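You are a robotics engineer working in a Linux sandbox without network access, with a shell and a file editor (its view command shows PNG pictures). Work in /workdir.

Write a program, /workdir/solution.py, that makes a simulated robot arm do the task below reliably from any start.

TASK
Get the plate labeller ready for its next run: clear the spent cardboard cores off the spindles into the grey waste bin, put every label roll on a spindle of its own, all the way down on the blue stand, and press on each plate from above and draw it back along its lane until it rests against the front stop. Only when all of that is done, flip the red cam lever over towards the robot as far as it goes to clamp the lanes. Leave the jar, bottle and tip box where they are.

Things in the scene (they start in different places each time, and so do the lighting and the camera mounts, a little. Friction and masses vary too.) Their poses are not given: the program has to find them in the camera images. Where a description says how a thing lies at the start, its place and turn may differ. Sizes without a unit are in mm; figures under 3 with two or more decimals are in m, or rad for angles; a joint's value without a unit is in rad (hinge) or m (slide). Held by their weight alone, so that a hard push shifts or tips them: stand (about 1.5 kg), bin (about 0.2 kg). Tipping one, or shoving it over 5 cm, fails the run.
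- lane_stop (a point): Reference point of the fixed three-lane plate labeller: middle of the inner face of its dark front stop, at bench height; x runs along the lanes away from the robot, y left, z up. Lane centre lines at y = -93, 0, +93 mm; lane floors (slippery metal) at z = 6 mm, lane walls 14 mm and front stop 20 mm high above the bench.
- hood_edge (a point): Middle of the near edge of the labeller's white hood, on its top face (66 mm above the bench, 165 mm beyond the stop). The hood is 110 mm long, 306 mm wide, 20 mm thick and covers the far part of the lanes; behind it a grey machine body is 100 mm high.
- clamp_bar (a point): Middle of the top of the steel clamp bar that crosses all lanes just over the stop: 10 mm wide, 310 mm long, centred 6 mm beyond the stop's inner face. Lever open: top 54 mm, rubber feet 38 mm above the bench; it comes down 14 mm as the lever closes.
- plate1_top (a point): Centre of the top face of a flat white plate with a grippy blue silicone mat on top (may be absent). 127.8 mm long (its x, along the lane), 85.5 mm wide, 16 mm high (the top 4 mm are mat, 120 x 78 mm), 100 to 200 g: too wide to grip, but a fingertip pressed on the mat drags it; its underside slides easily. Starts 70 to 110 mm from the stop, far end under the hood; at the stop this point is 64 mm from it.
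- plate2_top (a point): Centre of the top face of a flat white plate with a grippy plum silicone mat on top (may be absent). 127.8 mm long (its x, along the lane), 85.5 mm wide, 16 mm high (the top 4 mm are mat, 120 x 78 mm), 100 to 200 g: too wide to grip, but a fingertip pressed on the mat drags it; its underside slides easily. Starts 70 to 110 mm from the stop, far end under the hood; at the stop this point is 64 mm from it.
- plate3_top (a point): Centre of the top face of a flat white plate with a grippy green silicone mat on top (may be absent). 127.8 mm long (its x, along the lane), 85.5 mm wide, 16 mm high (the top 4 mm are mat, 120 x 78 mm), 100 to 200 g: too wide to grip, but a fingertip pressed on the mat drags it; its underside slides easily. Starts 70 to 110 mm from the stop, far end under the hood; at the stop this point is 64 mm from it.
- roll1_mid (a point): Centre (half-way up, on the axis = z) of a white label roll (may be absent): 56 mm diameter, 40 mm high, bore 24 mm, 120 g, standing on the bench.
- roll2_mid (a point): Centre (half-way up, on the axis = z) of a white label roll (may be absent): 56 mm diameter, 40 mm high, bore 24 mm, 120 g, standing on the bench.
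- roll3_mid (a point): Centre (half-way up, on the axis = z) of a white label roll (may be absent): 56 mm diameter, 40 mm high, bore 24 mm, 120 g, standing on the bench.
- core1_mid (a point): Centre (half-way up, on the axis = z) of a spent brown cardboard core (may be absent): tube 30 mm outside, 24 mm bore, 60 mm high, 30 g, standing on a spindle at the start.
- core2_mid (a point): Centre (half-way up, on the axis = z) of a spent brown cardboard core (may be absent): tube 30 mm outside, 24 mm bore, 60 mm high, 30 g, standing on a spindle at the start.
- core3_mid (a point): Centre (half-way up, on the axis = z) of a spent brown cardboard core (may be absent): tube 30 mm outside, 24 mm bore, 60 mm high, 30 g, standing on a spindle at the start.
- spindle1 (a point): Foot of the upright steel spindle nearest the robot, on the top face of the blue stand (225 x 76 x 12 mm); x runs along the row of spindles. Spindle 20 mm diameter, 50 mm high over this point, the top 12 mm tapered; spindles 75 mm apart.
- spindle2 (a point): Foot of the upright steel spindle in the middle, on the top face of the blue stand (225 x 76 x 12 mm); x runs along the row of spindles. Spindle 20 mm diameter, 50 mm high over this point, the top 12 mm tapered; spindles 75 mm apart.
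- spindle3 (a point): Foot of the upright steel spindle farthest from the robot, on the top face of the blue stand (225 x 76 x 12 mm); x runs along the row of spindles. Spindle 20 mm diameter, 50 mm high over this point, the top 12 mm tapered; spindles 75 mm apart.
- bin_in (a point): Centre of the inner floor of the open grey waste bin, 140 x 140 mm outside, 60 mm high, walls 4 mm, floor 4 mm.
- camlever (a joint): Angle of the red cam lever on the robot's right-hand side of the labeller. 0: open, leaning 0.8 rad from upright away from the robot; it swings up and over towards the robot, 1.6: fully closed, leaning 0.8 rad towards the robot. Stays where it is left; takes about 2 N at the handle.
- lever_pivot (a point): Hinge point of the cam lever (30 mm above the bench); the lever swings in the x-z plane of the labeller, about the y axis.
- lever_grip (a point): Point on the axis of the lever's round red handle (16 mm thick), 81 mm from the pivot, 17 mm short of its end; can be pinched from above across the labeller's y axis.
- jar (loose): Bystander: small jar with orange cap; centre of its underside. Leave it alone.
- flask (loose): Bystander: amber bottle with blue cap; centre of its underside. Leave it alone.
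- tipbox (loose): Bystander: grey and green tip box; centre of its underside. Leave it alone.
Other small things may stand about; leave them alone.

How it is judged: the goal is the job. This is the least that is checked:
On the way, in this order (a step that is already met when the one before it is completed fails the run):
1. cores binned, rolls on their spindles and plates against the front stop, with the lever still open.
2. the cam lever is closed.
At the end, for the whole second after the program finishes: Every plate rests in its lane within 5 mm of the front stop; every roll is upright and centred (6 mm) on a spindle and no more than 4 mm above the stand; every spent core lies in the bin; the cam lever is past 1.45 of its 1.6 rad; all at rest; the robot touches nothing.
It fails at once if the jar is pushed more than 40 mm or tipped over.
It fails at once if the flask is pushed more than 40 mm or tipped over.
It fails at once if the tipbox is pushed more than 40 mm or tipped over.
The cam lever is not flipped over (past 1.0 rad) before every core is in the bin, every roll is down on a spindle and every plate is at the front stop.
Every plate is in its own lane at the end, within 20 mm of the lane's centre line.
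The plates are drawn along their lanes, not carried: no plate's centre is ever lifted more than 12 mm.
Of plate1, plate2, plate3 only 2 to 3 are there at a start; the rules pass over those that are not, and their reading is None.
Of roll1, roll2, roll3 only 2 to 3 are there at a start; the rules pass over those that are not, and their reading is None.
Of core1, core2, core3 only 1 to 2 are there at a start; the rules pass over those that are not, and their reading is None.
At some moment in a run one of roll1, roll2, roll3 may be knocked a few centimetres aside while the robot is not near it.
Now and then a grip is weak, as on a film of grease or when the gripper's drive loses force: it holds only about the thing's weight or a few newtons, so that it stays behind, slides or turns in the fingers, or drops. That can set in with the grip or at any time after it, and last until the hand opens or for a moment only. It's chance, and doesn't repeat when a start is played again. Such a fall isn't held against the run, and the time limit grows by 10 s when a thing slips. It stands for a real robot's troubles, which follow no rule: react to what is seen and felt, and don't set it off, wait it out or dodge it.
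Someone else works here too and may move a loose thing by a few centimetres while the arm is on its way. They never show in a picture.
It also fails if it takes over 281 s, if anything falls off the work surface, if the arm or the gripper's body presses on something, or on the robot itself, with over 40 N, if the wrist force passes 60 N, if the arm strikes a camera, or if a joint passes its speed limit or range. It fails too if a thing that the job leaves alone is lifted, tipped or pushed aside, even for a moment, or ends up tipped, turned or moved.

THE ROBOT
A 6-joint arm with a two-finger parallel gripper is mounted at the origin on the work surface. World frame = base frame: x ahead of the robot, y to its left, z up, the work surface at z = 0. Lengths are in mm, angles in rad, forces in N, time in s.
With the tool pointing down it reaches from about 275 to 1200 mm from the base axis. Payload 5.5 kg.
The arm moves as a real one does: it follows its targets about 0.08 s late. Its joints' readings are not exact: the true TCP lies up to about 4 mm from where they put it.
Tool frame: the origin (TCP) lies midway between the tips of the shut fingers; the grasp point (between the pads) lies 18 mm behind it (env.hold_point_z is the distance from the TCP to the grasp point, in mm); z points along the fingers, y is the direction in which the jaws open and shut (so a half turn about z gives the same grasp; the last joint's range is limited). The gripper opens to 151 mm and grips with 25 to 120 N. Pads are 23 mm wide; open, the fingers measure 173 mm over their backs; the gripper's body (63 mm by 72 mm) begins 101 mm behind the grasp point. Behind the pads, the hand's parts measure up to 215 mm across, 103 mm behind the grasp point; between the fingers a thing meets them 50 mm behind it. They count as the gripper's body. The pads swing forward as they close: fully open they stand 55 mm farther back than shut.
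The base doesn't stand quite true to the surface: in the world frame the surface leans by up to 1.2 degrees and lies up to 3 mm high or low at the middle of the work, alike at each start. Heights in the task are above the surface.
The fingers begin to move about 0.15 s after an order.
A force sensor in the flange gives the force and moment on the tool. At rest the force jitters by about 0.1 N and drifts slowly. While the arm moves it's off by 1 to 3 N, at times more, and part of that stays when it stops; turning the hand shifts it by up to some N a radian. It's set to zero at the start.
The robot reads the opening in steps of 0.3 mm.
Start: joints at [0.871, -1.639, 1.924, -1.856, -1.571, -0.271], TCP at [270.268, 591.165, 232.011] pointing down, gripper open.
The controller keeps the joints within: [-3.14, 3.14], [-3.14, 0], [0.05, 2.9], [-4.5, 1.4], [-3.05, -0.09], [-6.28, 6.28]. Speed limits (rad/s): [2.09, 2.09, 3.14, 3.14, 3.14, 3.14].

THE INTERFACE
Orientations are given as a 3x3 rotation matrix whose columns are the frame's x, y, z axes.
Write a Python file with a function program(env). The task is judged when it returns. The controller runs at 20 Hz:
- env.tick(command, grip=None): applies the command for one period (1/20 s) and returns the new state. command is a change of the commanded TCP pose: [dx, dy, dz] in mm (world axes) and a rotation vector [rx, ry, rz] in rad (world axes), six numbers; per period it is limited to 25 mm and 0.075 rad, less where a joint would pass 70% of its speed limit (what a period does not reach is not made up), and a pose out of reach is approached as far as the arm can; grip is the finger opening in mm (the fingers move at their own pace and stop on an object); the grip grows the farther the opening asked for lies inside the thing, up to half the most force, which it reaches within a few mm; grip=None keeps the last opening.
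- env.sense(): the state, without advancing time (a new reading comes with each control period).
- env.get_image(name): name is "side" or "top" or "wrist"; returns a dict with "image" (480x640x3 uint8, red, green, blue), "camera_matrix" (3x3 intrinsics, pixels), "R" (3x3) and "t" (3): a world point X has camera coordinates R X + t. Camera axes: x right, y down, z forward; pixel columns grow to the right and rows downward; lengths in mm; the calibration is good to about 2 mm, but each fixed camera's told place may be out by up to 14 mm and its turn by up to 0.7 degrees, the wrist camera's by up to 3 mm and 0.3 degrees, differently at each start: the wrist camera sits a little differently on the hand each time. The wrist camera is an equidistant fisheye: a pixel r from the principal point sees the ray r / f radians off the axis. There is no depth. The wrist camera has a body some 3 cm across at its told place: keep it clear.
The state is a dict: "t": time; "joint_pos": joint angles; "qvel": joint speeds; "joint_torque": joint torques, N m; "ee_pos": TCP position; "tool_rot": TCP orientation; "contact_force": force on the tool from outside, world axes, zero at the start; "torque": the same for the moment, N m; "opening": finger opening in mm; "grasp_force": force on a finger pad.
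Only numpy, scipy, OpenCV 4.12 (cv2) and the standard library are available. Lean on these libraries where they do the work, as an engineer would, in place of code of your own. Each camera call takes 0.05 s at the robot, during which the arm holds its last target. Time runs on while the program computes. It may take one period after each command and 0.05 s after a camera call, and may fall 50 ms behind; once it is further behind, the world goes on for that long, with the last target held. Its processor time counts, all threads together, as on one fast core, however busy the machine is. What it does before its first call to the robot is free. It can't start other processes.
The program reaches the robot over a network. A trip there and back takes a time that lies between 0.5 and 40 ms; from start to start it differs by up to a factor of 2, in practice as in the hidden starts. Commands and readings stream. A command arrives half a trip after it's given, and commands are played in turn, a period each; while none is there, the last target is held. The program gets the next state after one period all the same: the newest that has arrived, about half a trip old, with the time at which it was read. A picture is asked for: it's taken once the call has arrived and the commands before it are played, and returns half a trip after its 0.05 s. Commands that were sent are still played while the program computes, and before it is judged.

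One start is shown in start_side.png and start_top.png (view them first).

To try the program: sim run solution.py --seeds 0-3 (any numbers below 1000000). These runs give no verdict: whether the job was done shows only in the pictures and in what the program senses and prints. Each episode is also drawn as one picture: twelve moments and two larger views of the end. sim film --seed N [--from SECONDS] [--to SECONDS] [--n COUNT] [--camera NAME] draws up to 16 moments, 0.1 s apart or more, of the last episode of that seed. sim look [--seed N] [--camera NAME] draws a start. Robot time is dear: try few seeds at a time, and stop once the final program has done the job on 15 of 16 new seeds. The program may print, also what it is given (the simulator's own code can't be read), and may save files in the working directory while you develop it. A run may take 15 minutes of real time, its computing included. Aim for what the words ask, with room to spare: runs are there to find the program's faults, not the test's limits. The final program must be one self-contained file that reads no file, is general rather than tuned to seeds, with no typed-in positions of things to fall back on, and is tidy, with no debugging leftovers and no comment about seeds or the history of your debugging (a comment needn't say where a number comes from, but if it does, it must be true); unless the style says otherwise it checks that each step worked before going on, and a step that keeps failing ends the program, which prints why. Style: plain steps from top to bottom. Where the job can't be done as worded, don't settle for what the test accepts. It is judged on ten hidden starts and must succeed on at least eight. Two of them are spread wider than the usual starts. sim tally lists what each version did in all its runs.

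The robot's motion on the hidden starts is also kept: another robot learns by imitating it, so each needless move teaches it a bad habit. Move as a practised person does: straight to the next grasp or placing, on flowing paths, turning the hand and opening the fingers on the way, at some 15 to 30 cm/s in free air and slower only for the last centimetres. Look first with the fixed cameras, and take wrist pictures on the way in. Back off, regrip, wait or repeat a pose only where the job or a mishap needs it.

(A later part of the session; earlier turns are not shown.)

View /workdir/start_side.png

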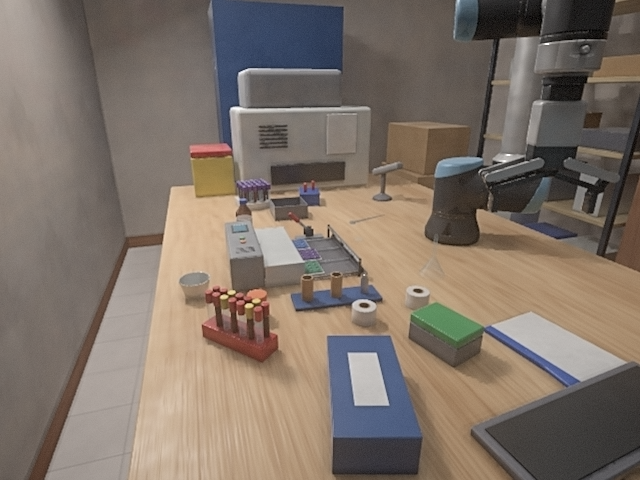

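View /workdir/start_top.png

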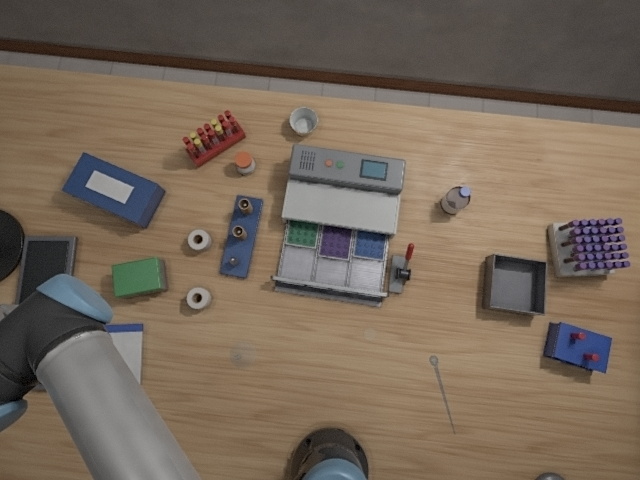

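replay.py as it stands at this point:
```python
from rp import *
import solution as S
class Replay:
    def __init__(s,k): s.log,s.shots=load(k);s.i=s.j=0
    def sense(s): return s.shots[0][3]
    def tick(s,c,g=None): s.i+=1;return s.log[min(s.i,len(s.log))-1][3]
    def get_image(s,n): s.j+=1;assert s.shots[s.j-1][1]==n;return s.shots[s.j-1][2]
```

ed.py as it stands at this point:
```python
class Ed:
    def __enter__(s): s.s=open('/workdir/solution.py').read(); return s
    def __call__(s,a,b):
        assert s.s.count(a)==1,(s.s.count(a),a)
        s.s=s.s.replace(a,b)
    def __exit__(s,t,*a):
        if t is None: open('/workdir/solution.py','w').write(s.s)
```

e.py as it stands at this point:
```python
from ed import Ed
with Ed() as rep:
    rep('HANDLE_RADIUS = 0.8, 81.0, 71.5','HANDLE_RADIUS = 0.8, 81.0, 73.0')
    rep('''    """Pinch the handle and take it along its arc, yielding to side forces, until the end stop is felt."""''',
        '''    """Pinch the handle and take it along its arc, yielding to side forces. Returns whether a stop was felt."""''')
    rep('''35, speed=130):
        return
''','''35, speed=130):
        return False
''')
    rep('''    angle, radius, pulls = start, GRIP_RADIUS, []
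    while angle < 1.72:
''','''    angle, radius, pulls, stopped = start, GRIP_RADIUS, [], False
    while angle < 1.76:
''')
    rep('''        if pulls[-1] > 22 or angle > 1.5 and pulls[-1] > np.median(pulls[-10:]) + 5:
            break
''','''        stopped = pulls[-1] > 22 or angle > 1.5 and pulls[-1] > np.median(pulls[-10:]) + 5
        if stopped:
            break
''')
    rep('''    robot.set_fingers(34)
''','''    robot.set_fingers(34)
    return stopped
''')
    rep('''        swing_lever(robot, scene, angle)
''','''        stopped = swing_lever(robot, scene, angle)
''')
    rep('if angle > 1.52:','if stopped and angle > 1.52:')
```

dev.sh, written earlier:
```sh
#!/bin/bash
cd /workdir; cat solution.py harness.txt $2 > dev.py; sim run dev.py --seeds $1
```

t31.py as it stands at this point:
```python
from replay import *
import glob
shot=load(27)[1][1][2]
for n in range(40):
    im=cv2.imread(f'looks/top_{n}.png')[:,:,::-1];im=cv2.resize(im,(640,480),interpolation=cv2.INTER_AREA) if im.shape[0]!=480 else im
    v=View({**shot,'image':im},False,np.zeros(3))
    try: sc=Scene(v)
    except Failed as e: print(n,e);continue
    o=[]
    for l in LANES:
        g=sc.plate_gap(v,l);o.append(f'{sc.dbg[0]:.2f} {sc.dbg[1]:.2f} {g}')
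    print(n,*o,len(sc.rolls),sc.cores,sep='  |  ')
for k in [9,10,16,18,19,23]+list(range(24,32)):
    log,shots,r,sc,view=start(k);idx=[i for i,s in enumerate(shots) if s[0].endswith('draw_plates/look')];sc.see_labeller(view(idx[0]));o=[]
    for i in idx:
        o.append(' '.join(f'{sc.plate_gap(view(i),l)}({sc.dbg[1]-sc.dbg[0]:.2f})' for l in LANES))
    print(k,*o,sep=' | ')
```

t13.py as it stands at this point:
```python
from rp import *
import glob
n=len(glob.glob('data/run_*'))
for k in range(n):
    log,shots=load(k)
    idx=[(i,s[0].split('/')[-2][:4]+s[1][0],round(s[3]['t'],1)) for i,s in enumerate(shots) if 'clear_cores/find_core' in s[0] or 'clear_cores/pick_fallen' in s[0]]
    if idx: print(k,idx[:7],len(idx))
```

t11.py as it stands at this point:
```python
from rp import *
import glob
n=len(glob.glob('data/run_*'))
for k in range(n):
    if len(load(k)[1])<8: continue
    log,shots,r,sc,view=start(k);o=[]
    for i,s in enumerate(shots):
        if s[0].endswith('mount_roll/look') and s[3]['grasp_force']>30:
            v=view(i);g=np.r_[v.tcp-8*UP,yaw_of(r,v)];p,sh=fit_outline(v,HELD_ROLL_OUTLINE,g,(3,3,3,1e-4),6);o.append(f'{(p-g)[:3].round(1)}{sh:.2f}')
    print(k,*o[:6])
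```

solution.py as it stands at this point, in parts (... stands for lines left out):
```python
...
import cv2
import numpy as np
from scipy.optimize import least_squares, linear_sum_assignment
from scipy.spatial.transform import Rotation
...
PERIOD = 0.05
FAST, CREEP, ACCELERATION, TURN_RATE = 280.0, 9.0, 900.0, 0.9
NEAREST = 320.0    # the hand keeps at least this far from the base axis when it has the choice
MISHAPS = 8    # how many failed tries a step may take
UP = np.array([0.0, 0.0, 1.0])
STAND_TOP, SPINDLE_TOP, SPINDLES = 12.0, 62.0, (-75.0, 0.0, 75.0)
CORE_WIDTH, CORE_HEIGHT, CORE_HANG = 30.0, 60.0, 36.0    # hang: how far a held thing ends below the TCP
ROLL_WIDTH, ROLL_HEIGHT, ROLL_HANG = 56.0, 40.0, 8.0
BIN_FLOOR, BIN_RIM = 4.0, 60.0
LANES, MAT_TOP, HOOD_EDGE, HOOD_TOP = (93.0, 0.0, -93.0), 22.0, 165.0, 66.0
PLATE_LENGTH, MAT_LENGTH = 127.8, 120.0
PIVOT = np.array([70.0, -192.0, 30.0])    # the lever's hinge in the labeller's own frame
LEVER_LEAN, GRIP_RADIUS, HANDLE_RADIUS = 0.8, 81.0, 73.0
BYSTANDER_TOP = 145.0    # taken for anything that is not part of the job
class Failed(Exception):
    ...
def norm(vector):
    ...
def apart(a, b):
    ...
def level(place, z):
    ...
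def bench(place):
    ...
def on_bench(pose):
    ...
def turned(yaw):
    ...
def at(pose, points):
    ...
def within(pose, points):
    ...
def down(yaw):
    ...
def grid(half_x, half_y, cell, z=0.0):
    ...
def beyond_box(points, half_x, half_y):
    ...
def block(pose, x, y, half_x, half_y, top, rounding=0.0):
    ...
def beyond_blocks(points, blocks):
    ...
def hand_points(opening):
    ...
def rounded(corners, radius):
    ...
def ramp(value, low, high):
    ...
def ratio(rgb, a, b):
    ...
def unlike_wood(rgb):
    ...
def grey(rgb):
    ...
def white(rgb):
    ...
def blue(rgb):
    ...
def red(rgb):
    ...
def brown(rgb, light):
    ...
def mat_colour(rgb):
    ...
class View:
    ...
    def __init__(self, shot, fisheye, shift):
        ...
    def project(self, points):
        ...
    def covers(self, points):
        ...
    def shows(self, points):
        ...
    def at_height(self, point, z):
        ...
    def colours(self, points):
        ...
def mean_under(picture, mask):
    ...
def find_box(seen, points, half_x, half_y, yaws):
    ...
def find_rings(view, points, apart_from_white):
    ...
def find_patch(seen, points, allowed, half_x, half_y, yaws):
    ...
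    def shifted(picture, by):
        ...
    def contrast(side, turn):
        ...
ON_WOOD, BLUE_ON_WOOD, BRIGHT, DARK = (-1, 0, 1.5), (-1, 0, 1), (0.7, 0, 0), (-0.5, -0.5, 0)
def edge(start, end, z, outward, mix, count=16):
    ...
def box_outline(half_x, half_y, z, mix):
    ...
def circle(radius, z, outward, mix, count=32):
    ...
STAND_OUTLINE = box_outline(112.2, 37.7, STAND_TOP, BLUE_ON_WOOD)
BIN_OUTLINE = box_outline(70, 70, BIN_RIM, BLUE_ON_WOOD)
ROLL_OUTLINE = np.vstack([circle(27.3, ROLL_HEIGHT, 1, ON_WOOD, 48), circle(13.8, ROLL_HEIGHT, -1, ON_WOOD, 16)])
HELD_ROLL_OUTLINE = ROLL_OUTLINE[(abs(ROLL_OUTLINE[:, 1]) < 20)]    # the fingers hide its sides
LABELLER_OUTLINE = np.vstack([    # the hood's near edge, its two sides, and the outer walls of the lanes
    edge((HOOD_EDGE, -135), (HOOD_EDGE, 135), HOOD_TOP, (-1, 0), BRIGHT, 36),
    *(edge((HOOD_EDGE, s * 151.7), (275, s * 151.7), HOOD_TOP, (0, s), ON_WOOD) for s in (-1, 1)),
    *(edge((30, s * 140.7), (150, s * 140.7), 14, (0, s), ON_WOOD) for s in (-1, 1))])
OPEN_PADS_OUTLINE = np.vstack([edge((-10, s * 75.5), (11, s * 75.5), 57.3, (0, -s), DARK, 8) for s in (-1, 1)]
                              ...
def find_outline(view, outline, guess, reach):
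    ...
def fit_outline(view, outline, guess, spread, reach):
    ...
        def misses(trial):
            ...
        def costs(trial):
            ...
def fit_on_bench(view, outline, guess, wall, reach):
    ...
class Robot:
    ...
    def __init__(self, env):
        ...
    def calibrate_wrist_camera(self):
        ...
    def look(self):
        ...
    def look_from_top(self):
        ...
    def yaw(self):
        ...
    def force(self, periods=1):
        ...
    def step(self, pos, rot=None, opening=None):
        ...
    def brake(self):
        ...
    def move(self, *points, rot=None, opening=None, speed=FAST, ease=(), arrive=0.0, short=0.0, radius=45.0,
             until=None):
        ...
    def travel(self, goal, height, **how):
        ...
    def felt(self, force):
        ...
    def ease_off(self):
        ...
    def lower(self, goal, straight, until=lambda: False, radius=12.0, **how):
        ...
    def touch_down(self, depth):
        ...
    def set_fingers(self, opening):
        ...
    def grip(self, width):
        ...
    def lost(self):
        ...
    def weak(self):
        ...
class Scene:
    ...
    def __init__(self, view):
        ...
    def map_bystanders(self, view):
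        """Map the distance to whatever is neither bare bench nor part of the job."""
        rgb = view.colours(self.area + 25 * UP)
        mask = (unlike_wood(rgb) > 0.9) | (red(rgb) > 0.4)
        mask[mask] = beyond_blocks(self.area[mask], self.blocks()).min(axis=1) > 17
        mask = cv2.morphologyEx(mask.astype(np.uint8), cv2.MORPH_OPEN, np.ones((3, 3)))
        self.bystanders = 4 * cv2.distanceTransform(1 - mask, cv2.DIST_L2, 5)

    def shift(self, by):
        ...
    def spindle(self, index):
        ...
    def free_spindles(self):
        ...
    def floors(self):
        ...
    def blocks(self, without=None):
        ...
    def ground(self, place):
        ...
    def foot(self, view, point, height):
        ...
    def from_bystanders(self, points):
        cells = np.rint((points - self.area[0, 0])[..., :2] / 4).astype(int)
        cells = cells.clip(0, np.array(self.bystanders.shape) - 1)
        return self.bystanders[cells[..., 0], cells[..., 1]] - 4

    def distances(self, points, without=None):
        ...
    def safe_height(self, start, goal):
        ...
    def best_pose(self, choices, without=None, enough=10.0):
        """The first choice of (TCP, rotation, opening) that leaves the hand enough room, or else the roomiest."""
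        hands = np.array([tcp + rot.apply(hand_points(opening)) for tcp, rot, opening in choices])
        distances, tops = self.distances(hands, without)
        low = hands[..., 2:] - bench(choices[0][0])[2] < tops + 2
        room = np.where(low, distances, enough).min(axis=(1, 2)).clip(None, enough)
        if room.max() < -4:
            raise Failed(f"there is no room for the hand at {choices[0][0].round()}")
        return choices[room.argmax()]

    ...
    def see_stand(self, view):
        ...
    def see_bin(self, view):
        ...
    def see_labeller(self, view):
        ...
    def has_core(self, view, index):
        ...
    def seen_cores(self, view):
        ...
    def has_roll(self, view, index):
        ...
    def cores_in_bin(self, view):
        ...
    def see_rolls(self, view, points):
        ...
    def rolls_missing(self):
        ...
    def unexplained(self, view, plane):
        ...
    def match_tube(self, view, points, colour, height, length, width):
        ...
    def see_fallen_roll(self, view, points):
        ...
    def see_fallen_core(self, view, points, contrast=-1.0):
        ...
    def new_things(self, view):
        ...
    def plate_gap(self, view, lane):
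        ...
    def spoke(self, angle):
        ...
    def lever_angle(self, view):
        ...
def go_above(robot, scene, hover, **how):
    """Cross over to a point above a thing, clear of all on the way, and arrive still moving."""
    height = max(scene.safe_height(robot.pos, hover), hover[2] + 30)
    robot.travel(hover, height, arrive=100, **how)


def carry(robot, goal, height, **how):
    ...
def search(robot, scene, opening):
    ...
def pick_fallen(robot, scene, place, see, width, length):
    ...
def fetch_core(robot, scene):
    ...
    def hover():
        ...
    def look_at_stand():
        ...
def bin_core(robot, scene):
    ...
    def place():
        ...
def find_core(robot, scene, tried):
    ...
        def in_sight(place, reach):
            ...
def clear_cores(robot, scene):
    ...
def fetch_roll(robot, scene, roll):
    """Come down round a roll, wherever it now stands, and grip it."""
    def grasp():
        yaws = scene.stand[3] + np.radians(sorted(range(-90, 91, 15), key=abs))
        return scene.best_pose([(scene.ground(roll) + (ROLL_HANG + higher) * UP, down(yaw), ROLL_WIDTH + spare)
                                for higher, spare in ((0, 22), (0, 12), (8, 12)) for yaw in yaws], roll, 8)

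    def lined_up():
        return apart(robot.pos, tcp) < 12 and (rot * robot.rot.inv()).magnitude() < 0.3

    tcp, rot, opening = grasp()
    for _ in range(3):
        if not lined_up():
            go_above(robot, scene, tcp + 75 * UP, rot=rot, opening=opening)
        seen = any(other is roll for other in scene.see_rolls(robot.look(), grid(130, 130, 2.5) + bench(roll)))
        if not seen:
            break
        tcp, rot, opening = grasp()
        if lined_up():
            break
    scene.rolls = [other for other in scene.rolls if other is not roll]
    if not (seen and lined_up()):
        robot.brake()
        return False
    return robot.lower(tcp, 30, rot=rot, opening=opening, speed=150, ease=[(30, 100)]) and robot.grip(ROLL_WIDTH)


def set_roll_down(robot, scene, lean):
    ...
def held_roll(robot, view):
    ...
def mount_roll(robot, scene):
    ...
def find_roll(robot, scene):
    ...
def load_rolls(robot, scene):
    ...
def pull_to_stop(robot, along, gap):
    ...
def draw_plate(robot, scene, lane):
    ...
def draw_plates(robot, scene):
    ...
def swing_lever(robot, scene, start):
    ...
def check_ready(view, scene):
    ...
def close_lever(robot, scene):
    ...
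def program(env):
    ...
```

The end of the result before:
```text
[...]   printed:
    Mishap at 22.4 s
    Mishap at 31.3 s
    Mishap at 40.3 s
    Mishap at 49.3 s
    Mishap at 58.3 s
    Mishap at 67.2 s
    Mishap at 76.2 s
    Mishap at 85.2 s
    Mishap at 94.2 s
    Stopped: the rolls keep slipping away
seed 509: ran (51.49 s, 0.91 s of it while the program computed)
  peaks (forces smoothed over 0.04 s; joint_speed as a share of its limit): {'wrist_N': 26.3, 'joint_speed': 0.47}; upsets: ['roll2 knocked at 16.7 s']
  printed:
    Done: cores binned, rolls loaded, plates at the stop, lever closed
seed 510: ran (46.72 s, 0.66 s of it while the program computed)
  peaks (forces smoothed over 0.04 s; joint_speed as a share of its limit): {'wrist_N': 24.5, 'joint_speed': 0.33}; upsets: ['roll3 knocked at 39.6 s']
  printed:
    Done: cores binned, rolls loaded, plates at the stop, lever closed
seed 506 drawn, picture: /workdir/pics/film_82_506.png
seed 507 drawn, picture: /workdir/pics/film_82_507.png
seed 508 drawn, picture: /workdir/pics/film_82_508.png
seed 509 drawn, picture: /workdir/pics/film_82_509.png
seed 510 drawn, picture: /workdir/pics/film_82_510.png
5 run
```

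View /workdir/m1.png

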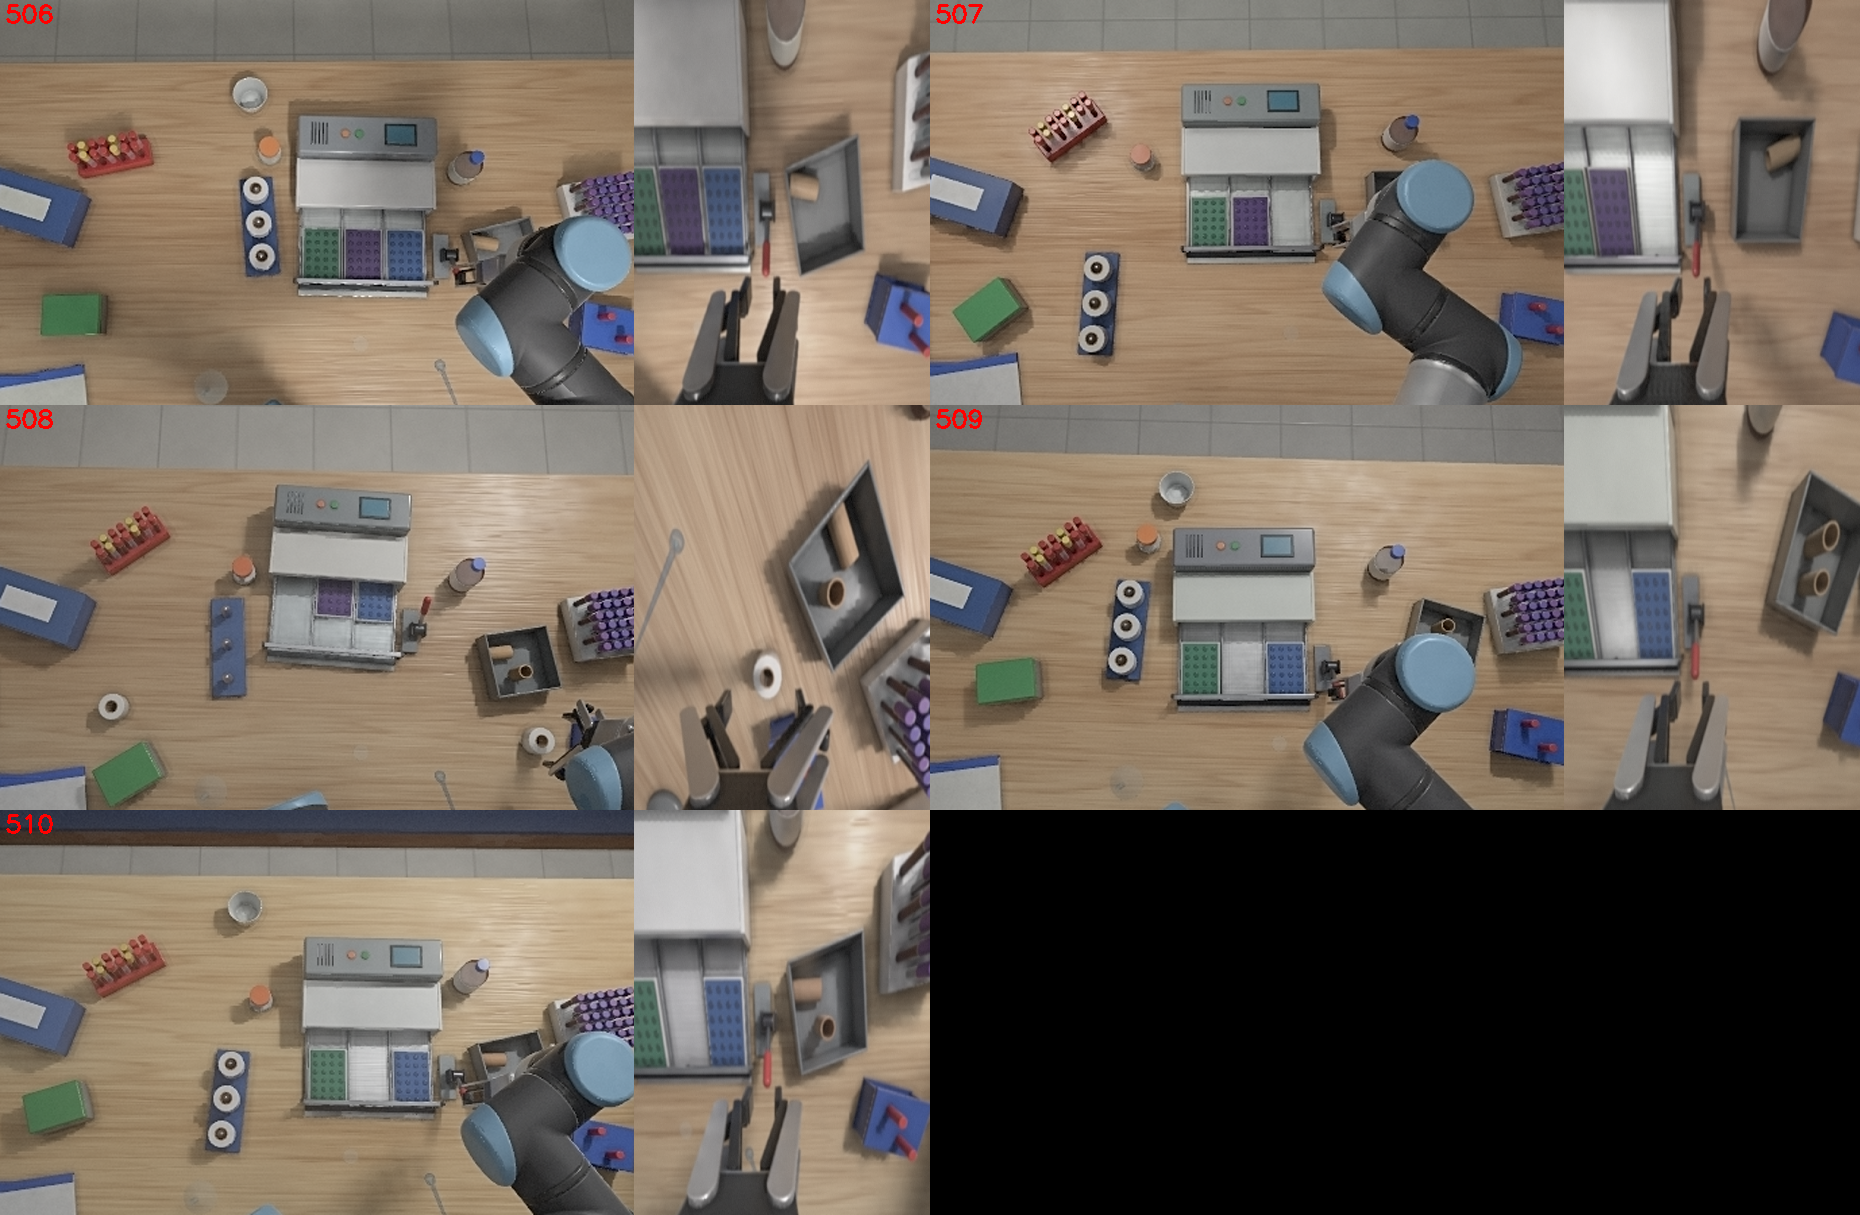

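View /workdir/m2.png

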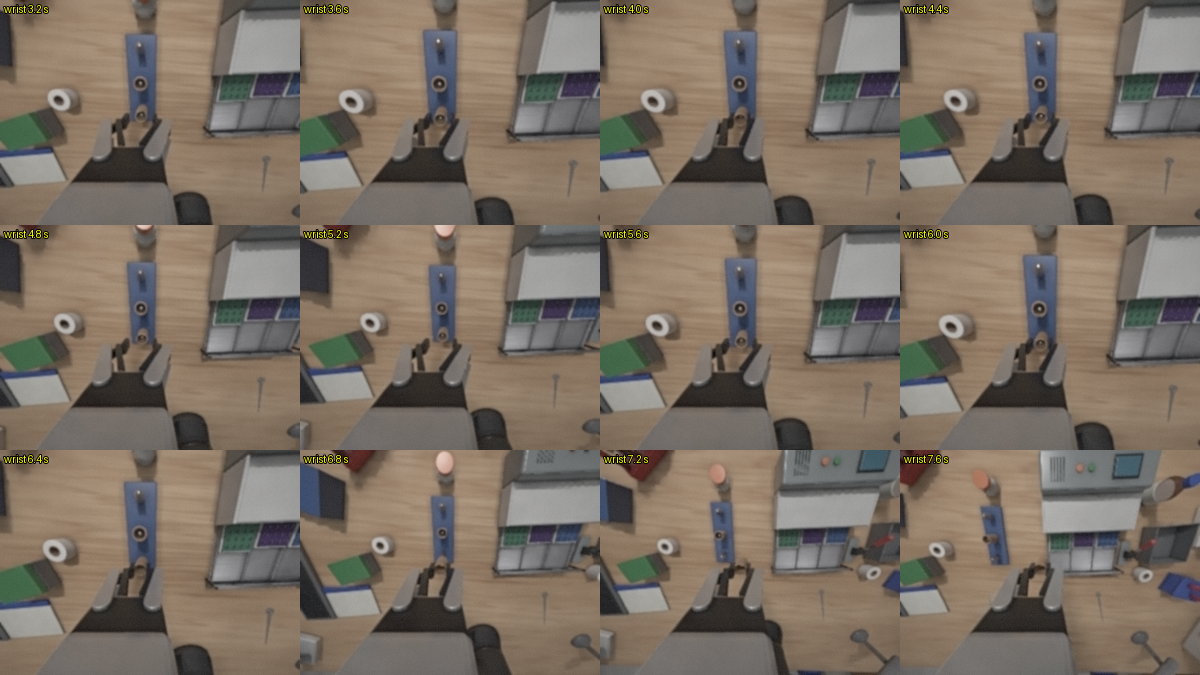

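```bash
cd /workdir && echo "MISHAPS = 0" > short.txt && ./dev.sh 508 short.txt | head -6; cat > t46.py <<'E'
from replay import *
S.MISHAPS=0
bp=Scene.best_pose;sr=Scene.see_rolls;ims=[]
def b(s,choices,without=None,enough=10.):
    hands=np.array([t+r.apply(hand_points(o)) for t,r,o in choices]);d,tops=s.distances(hands,without)
    low=hands[...,2:]-bench(choices[0][0])[2]<tops+2;room=np.where(low,d,99).min(axis=(1,2))
    c=bp(s,choices,without,enough);x=c[1].apply([1,0,0]);print('POSE',c[0],round(np.arctan2(x[1],x[0]),2),c[2]);print(room.reshape(3,-1).round());b.sc=s;return c
Scene.best_pose=b
def f(s,v,p):
    r=sr(s,v,p);print('SEE',v.fisheye,r);return r
Scene.see_rolls=f
S.program(Replay(-1));s=b.sc
im=s.first_view.colours(s.area+25*UP);im[s.bystanders==0]*=np.array([1.5,.5,.5],'f4')
cv2.imwrite('m1.png',cv2.resize(im[::-1,::-1,::-1].clip(0,255).astype('u1'),None,fx=4,fy=4))
E
python3 t46.py
```

View /workdir/m1.png

```text
seed 508: ran (16.83 s, 0.61 s of it while the program computed)
  peaks (forces smoothed over 0.04 s; joint_speed as a share of its limit): {'wrist_N': 9.91, 'joint_speed': 0.27}; upsets: ['roll1 was moved 34 mm at 7.1 s']
  printed:
    Stopped: the cores keep slipping away
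seed 508 drawn, picture: /workdir/pics/film_83_508.png
1 run
SEE False [array([ 379.02, -450.9 ,   -4.  ]), array([402.14, 476.36,   4.6 ])]
SEE False [array([ 367.73, -449.59,   -3.89]), array([423.53, 468.81,   4.35])]
SEE False [array([ 368.29, -449.08,   -3.89]), array([424.08, 469.36,   4.35])]
Stopped: the cores keep slipping away
Traceback (most recent call last):
  File "/workdir/t46.py", line 12, in <module>
    S.program(Replay(-1));s=b.sc
                            ^^^^
AttributeError: 'function' object has no attribute 'sc'
```

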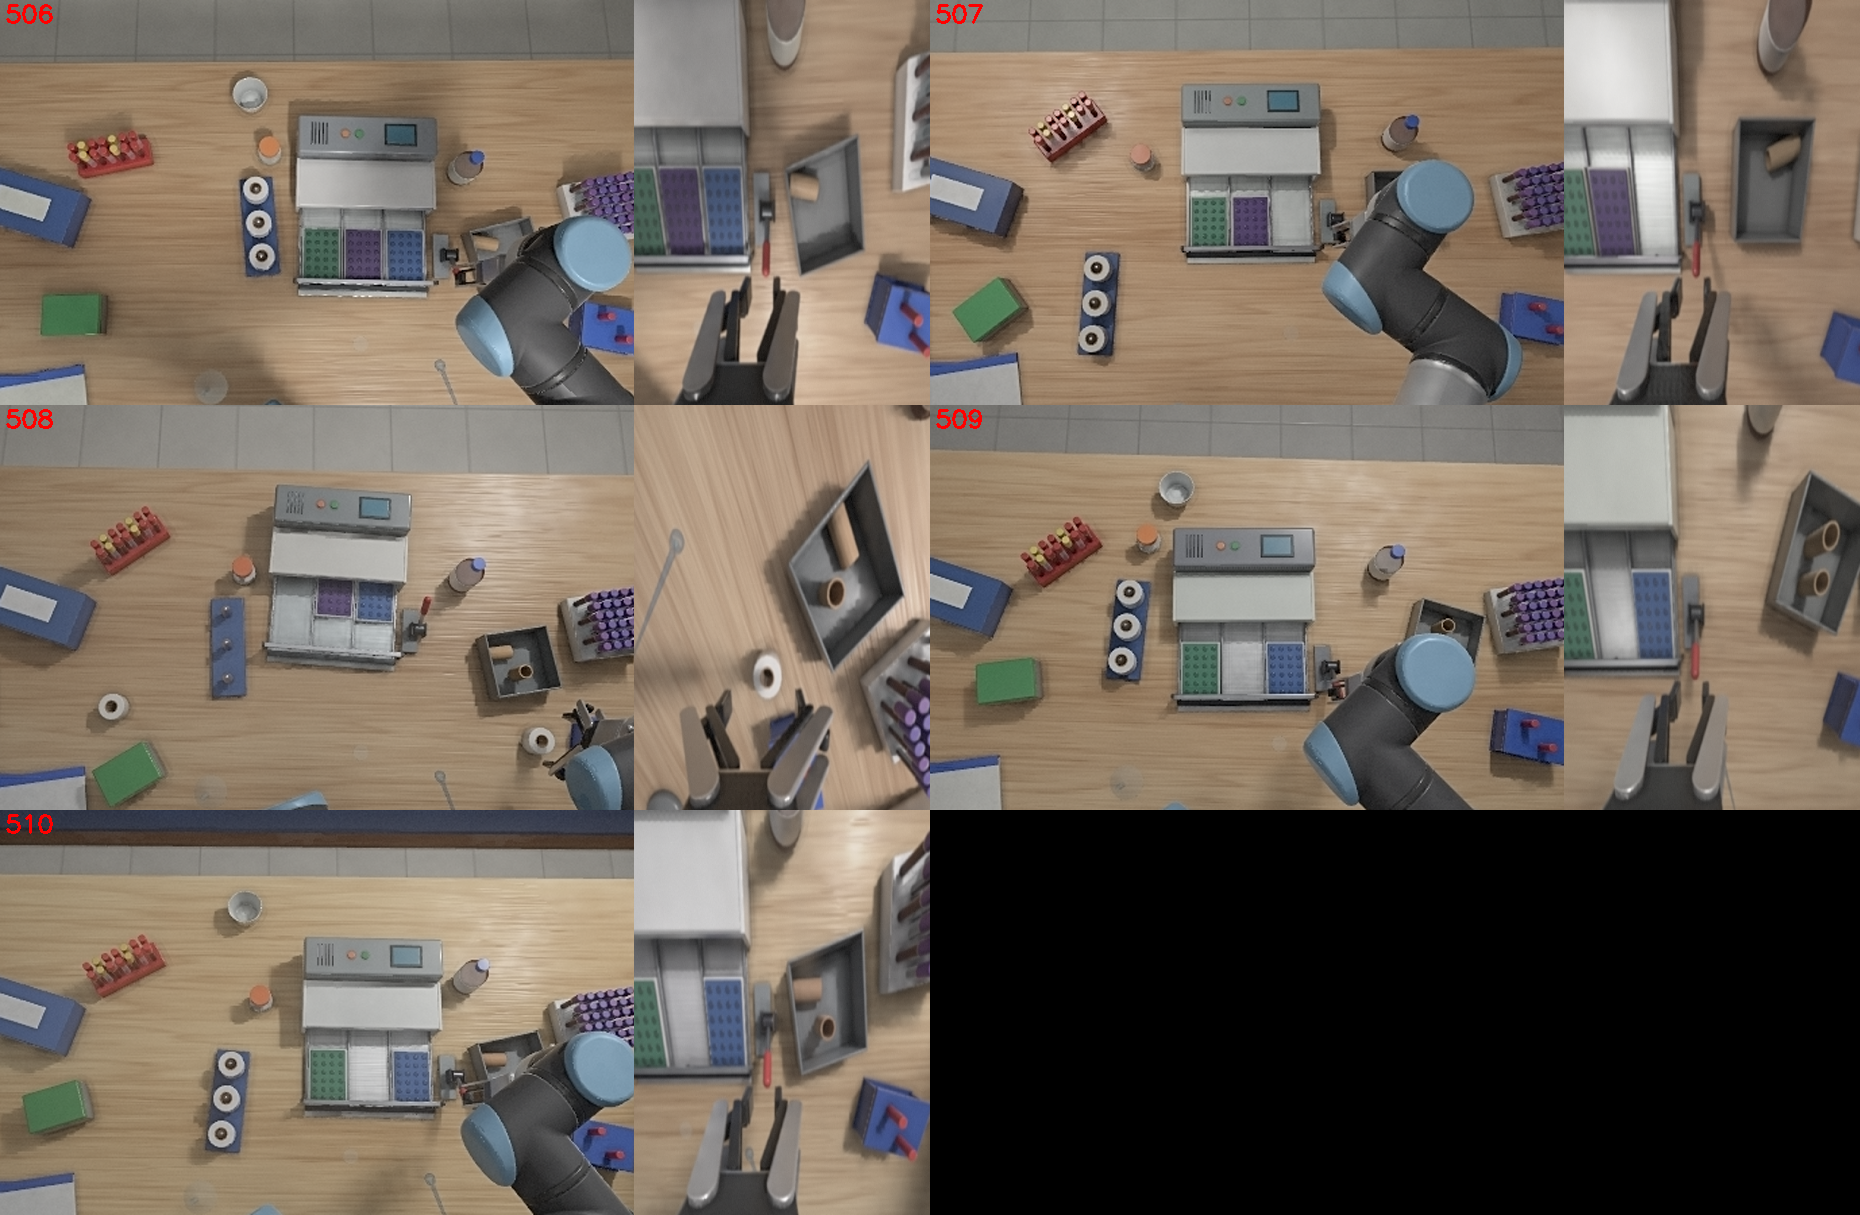

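```bash
cd /workdir && cat > t47.py <<'E'
from replay import *
log,shots,r,sc,view=start(-1)
i=[i for i,s in enumerate(shots) if s[0].endswith('bin_core/look')][-1];v=view(i);sc.see_bin(v)
print(sc.see_rolls(v,grid(250,250,2.5)+bench(v.tcp)),sc.rolls)
im=cv2.imread('pics/film_82_508.png');top=cv2.resize(im[-450:,600:],(640,480),interpolation=cv2.INTER_CUBIC)[:,:,::-1]
print(sc.see_rolls(View({**shots[1][2],'image':top},False,r.top_shift),sc.area));sc.cores=[]
roll=sc.rolls[0];p0=roll.copy();deg=sorted(range(-90,91,15),key=abs);yaws=sc.stand[3]+np.radians(deg)
for dx in(-4,-2,0,2,4):
    o=[]
    for dy in(-4,-2,0,2,4):
        roll[:]=p0+[dx,dy,0];t,q,op=sc.best_pose([(sc.ground(roll)+(8+h)*UP,down(y),56+s) for h,s in((0,22),(0,12),(8,12)) for y in yaws],roll,8)
        x=q.apply([1,0,0]);o.append(f'{np.degrees(np.arctan2(x[1],x[0])-sc.stand[3]):4.0f}/{op:.0f}')
    print(*o)
E
python3 t47.py; cp $(sim film --seed 508 --from 15 --to 16.8 --n 2 --camera wrist | grep -o '/workdir/[^ ]*png') m2.png
```

View /workdir/pics/film_82_508.png

```text
[] [array([ 401.19, -458.52,   -4.27]), array([424.31, 468.74,   4.36])]
[array([ 350.17, -431.51,   -3.6 ]), array([403.67, 430.55,   4.16])]
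 -45/78  -45/78  -45/78    0/78    0/78
 -45/78  -45/78  -45/78    0/78    0/78
  45/78   45/78   45/78   45/78    0/78
  45/78   45/78   45/78   45/78    0/78
  45/78   45/78   45/78   45/78    0/78
```

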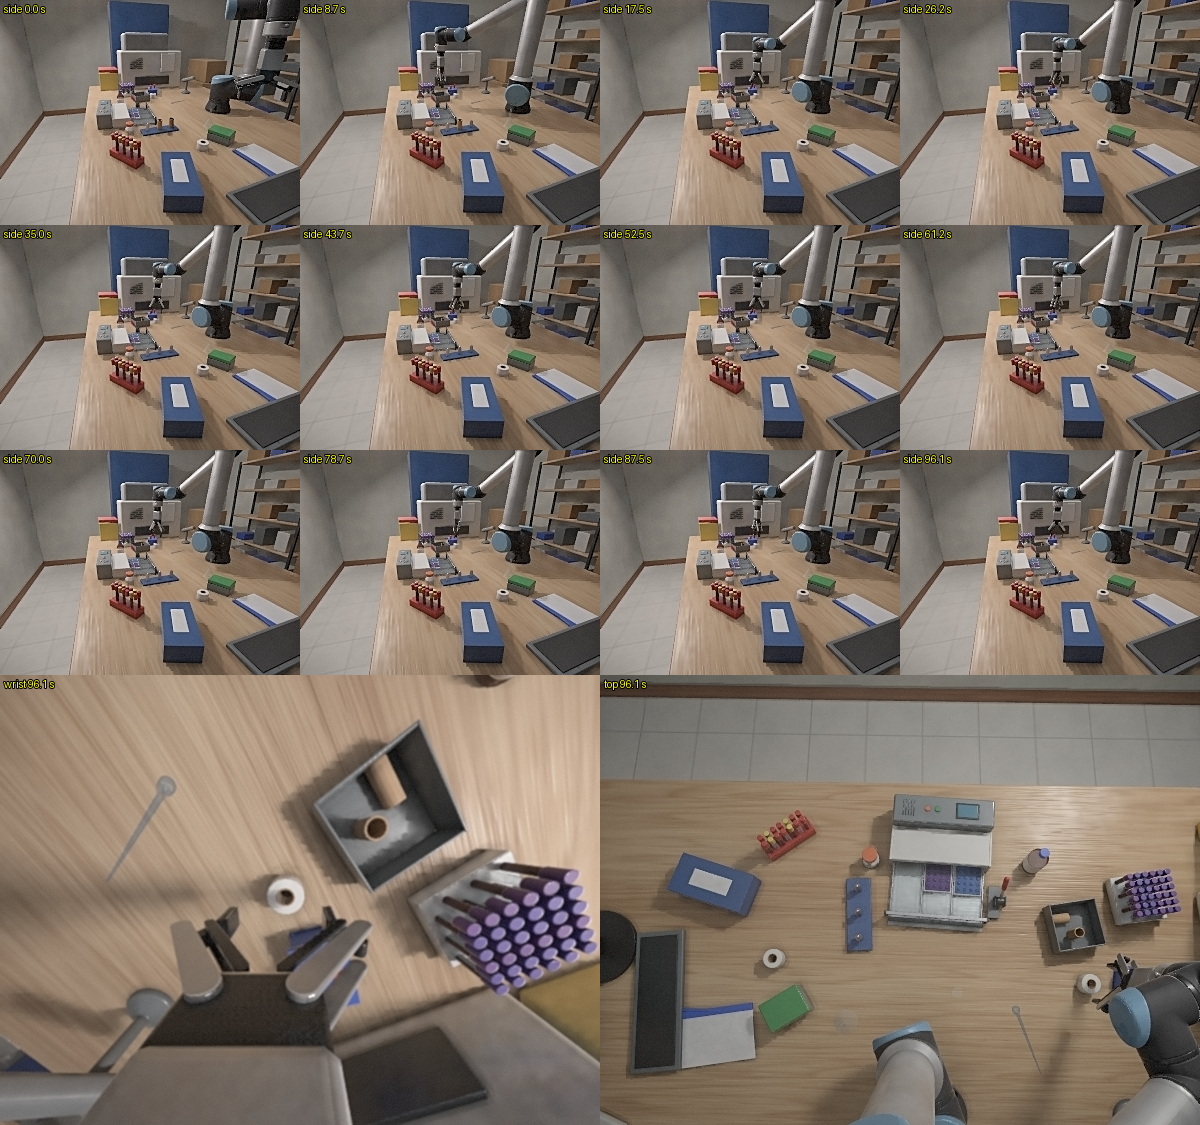

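```bash
cd /workdir && cat > e.py <<'E'
from ed import Ed
s=open('solution.py').read()
def between(a,b):
    i=s.index(a);return s[i:s.index(b,i)]
with Ed() as rep:
    rep('''    def grasp():
        yaws = scene.stand[3] + np.radians''','''    def grasp(best_yaw):
        yaws = best_yaw + np.radians''')
    rep(between('    tcp, rot, opening = grasp()\n    for','    scene.rolls = [other'),'''    tcp, rot, opening = grasp(scene.stand[3])
    for _ in range(3):
        if not lined_up():
            go_above(robot, scene, tcp + 75 * UP, rot=rot, opening=opening)
        expected = roll.copy()
        seen = any(other is roll for other in scene.see_rolls(robot.look(), grid(130, 130, 2.5) + bench(roll)))
        if apart(roll, expected) > 7:
            tcp, rot, opening = grasp(robot.yaw())
        else:    # a small correction keeps the turn of the hand
            tcp = tcp + roll - expected
        if not seen or lined_up():
            break
''')
    rep('hover[2] + 30)\n','hover[2] + min(30, apart(robot.pos, hover) / 3))\n')
    rep('''        self.bystanders = 4 * cv2.distanceTransform(1 - mask, cv2.DIST_L2, 5)
''','''        outside, inside = (4 * cv2.distanceTransform(part, cv2.DIST_L2, 5) for part in (1 - mask, mask))
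        self.bystanders = outside - 4 - inside / 8    # the map overstates their size, so an overlap counts for less
''')
    rep('cells[..., 1]] - 4','cells[..., 1]]')
    rep('room.max() < -4','room.max() < -7')
E
python3 e.py; cat > t48.py <<'E'
from replay import *
import glob
shot=load(27)[1][1][2];ims=[]
for n in (200,208,214,229,233,244):
    im=cv2.imread(f'looks/top_{n}.png');v=View({**shot,'image':im[:,:,::-1]},False,np.zeros(3));sc=Scene(v)
    P=sc.area+55*UP;rgb=v.colours(P);m=((ratio(rgb,1,0)>.2)&(ratio(rgb,1,2)>.15)&(P[...,1]>300)).astype('u1');m=cv2.morphologyEx(m,cv2.MORPH_OPEN,np.ones((5,5)))
    (cx,cy),(w,h),a=cv2.minAreaRect(P[m>0][:,:2].astype('f4'));box=np.array([cx,cy,0,np.radians(a)]);big=cv2.resize(im,None,fx=3,fy=3,interpolation=cv2.INTER_CUBIC)
    for d in([w/2+29,0],[-w/2-29,0],[0,h/2+29],[0,-h/2-29]):
        roll=bench(at(box,[*d,0]));sc.rolls=[roll];yaws=sc.stand[3]+np.radians(sorted(range(-90,91,15),key=abs))
        for u in v.project(roll+circle(28,20,1,DARK)[:,:3]): cv2.circle(big,tuple((u*3).astype(int).tolist()),1,(255,255,255),-1)
        try: t,q,o=sc.best_pose([(roll+(8+z)*UP,down(y),56+s) for z,s in((0,22),(0,12),(8,12)) for y in yaws],roll,8)
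        except Failed as e: print(n,e);continue
        for u in v.project(t+q.apply(hand_points(o)[:12])): cv2.circle(big,tuple((u*3).astype(int).tolist()),2,(0,0,255),-1)
    x,y=(v.project(box[:3]+30*UP)*3).astype(int);ims.append(big[y-150:y+150,max(x-150,0):max(x-150,0)+300])
cv2.imwrite('m1.png',np.hstack(ims))
# phantom rings in wrist pictures
tot=0
for k in [16,18,19,22,23]+list(range(24,len(glob.glob('data/run_*')))):
    log,shots,r,sc,view=start(k);real=[x.copy() for x in sc.rolls]
    for i,s in enumerate(shots):
        if s[1]=='top' and i>1: real+=[x.copy() for x in sc.see_rolls(view(i),sc.area)]
    for i,s in enumerate(shots):
        if s[1]=='wrist' and i>1 and not(s[0].endswith('mount_roll/look')):
            v=view(i);sc.rolls=[];sc.roll_count=0;tot+=1
            for g in sc.see_rolls(v,grid(200,250,3.)+bench(v.tcp)):
                if apart(np.array(real),g).min()>45: print('phantom?',k,i,s[0][-30:],g.round(),apart(np.array(real),g).min().round())
print(tot)
E
python3 t48.py
```

View /workdir/m1.png

```text
208 there is no room for the hand at [364. 722.  15.]
Traceback (most recent call last):
  File "/workdir/t48.py", line 15, in <module>
    cv2.imwrite('m1.png',np.hstack(ims))
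                         ~~~~~~~~~^^^^^
ValueError: all the input array dimensions except for the concatenation axis must match exactly, but along dimension 0, the array at index 0 has size 300 and the array at index 5 has size 205
```

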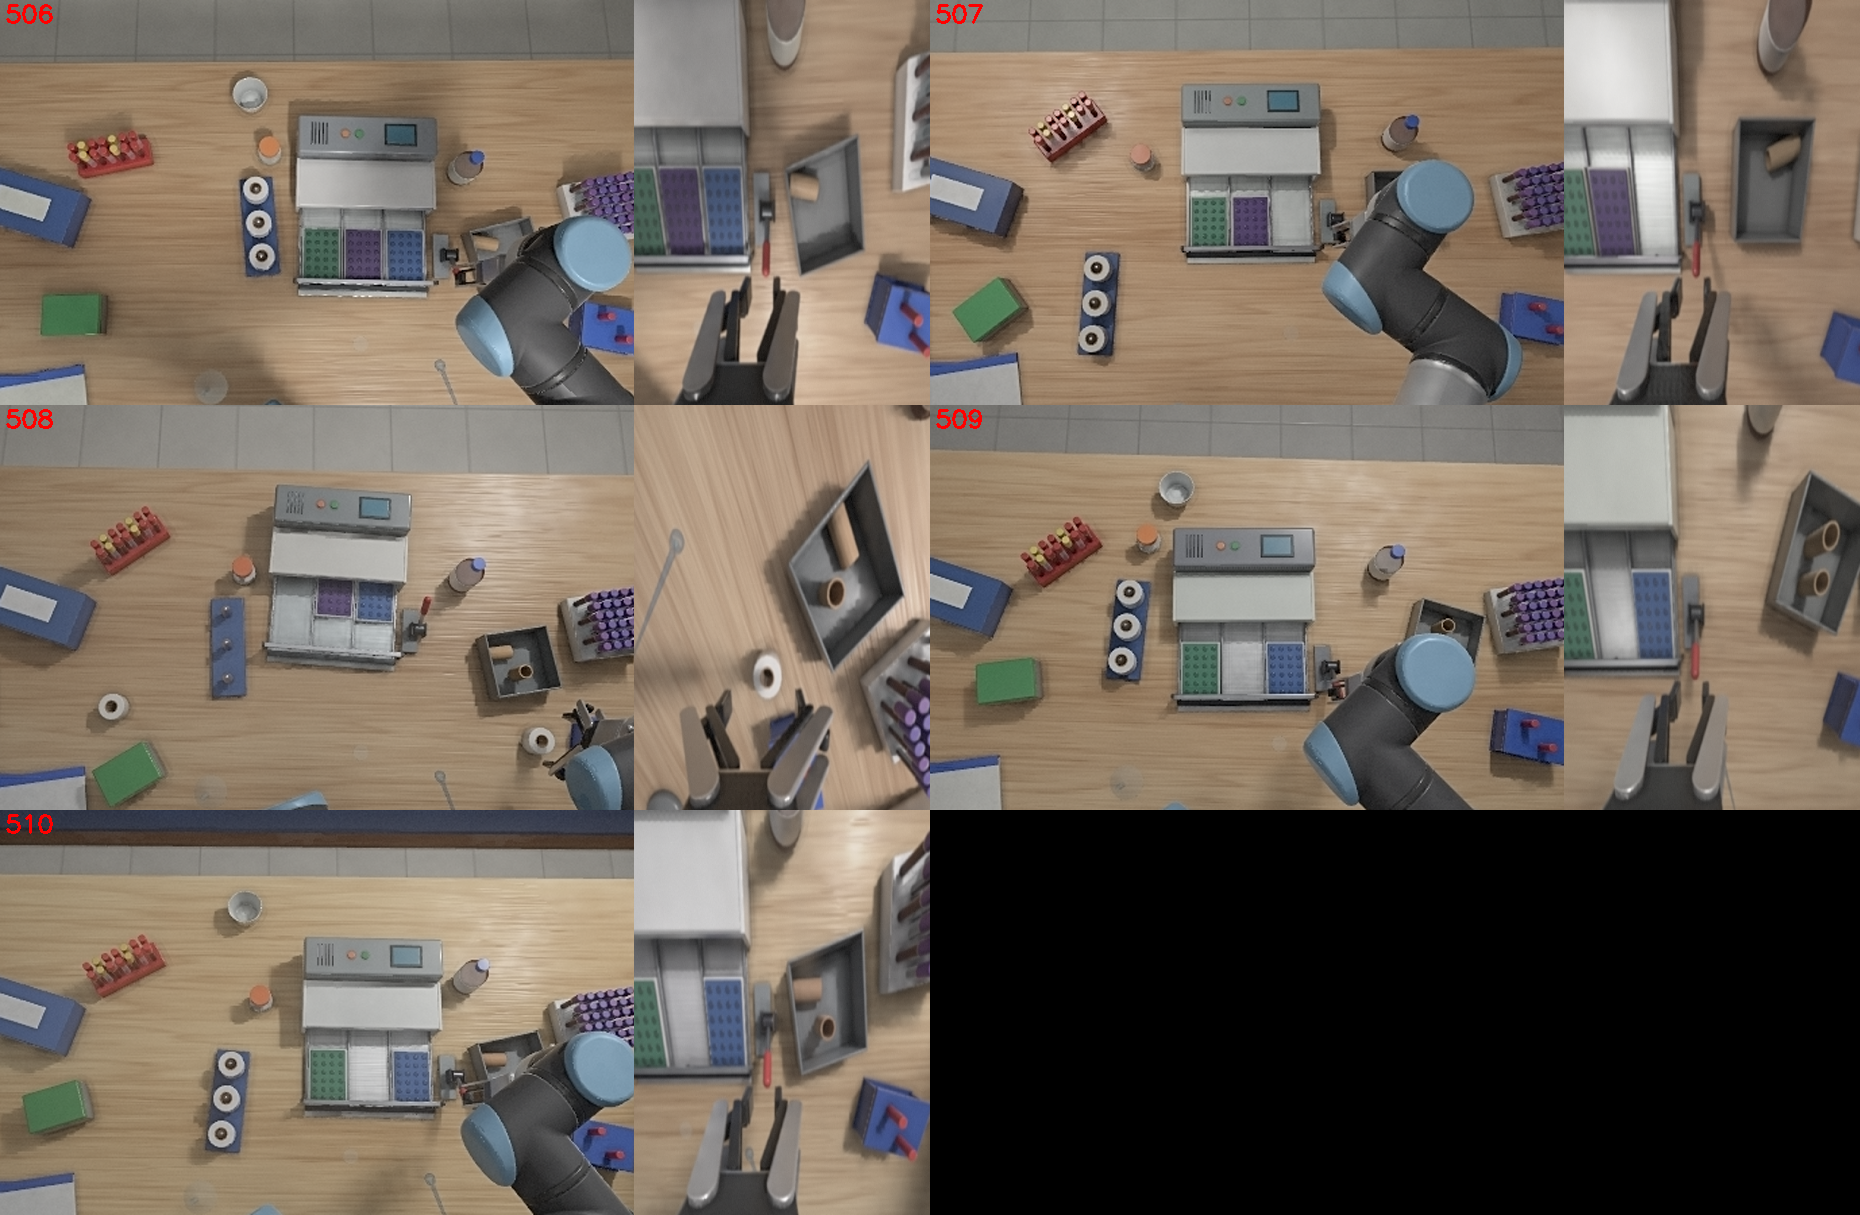

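```bash
cd /workdir && sed -i 's/ims.append(big\[y-150:y+150,max(x-150,0):max(x-150,0)+300\])/ims.append(cv2.getRectSubPix(big,(300,300),(float(x),float(y))))/; s/(200,208,214,229,233,244)/(200,201,214,229,233,209)/' t48.py && rm m1.png && python3 t48.py
```

View /workdir/m1.png

```text
phantom? 16 13 ad_rolls/find_roll/search/look [386. -85.  -1.] 183.0
phantom? 16 14 load_rolls/fetch_roll/look [386. -84.  -1.] 184.0
phantom? 16 19 ad_rolls/find_roll/search/look [430. 165.   1.] 254.0
phantom? 16 20 load_rolls/fetch_roll/look [430. 165.   1.] 254.0
phantom? 18 13 ad_rolls/find_roll/search/look [402. 143.   1.] 263.0
phantom? 18 14 load_rolls/fetch_roll/look [400. 143.   1.] 264.0
phantom? 19 12 ad_rolls/find_roll/search/look [407.   7.   0.] 313.0
phantom? 19 13 load_rolls/fetch_roll/look [407.   7.   0.] 313.0
278
```

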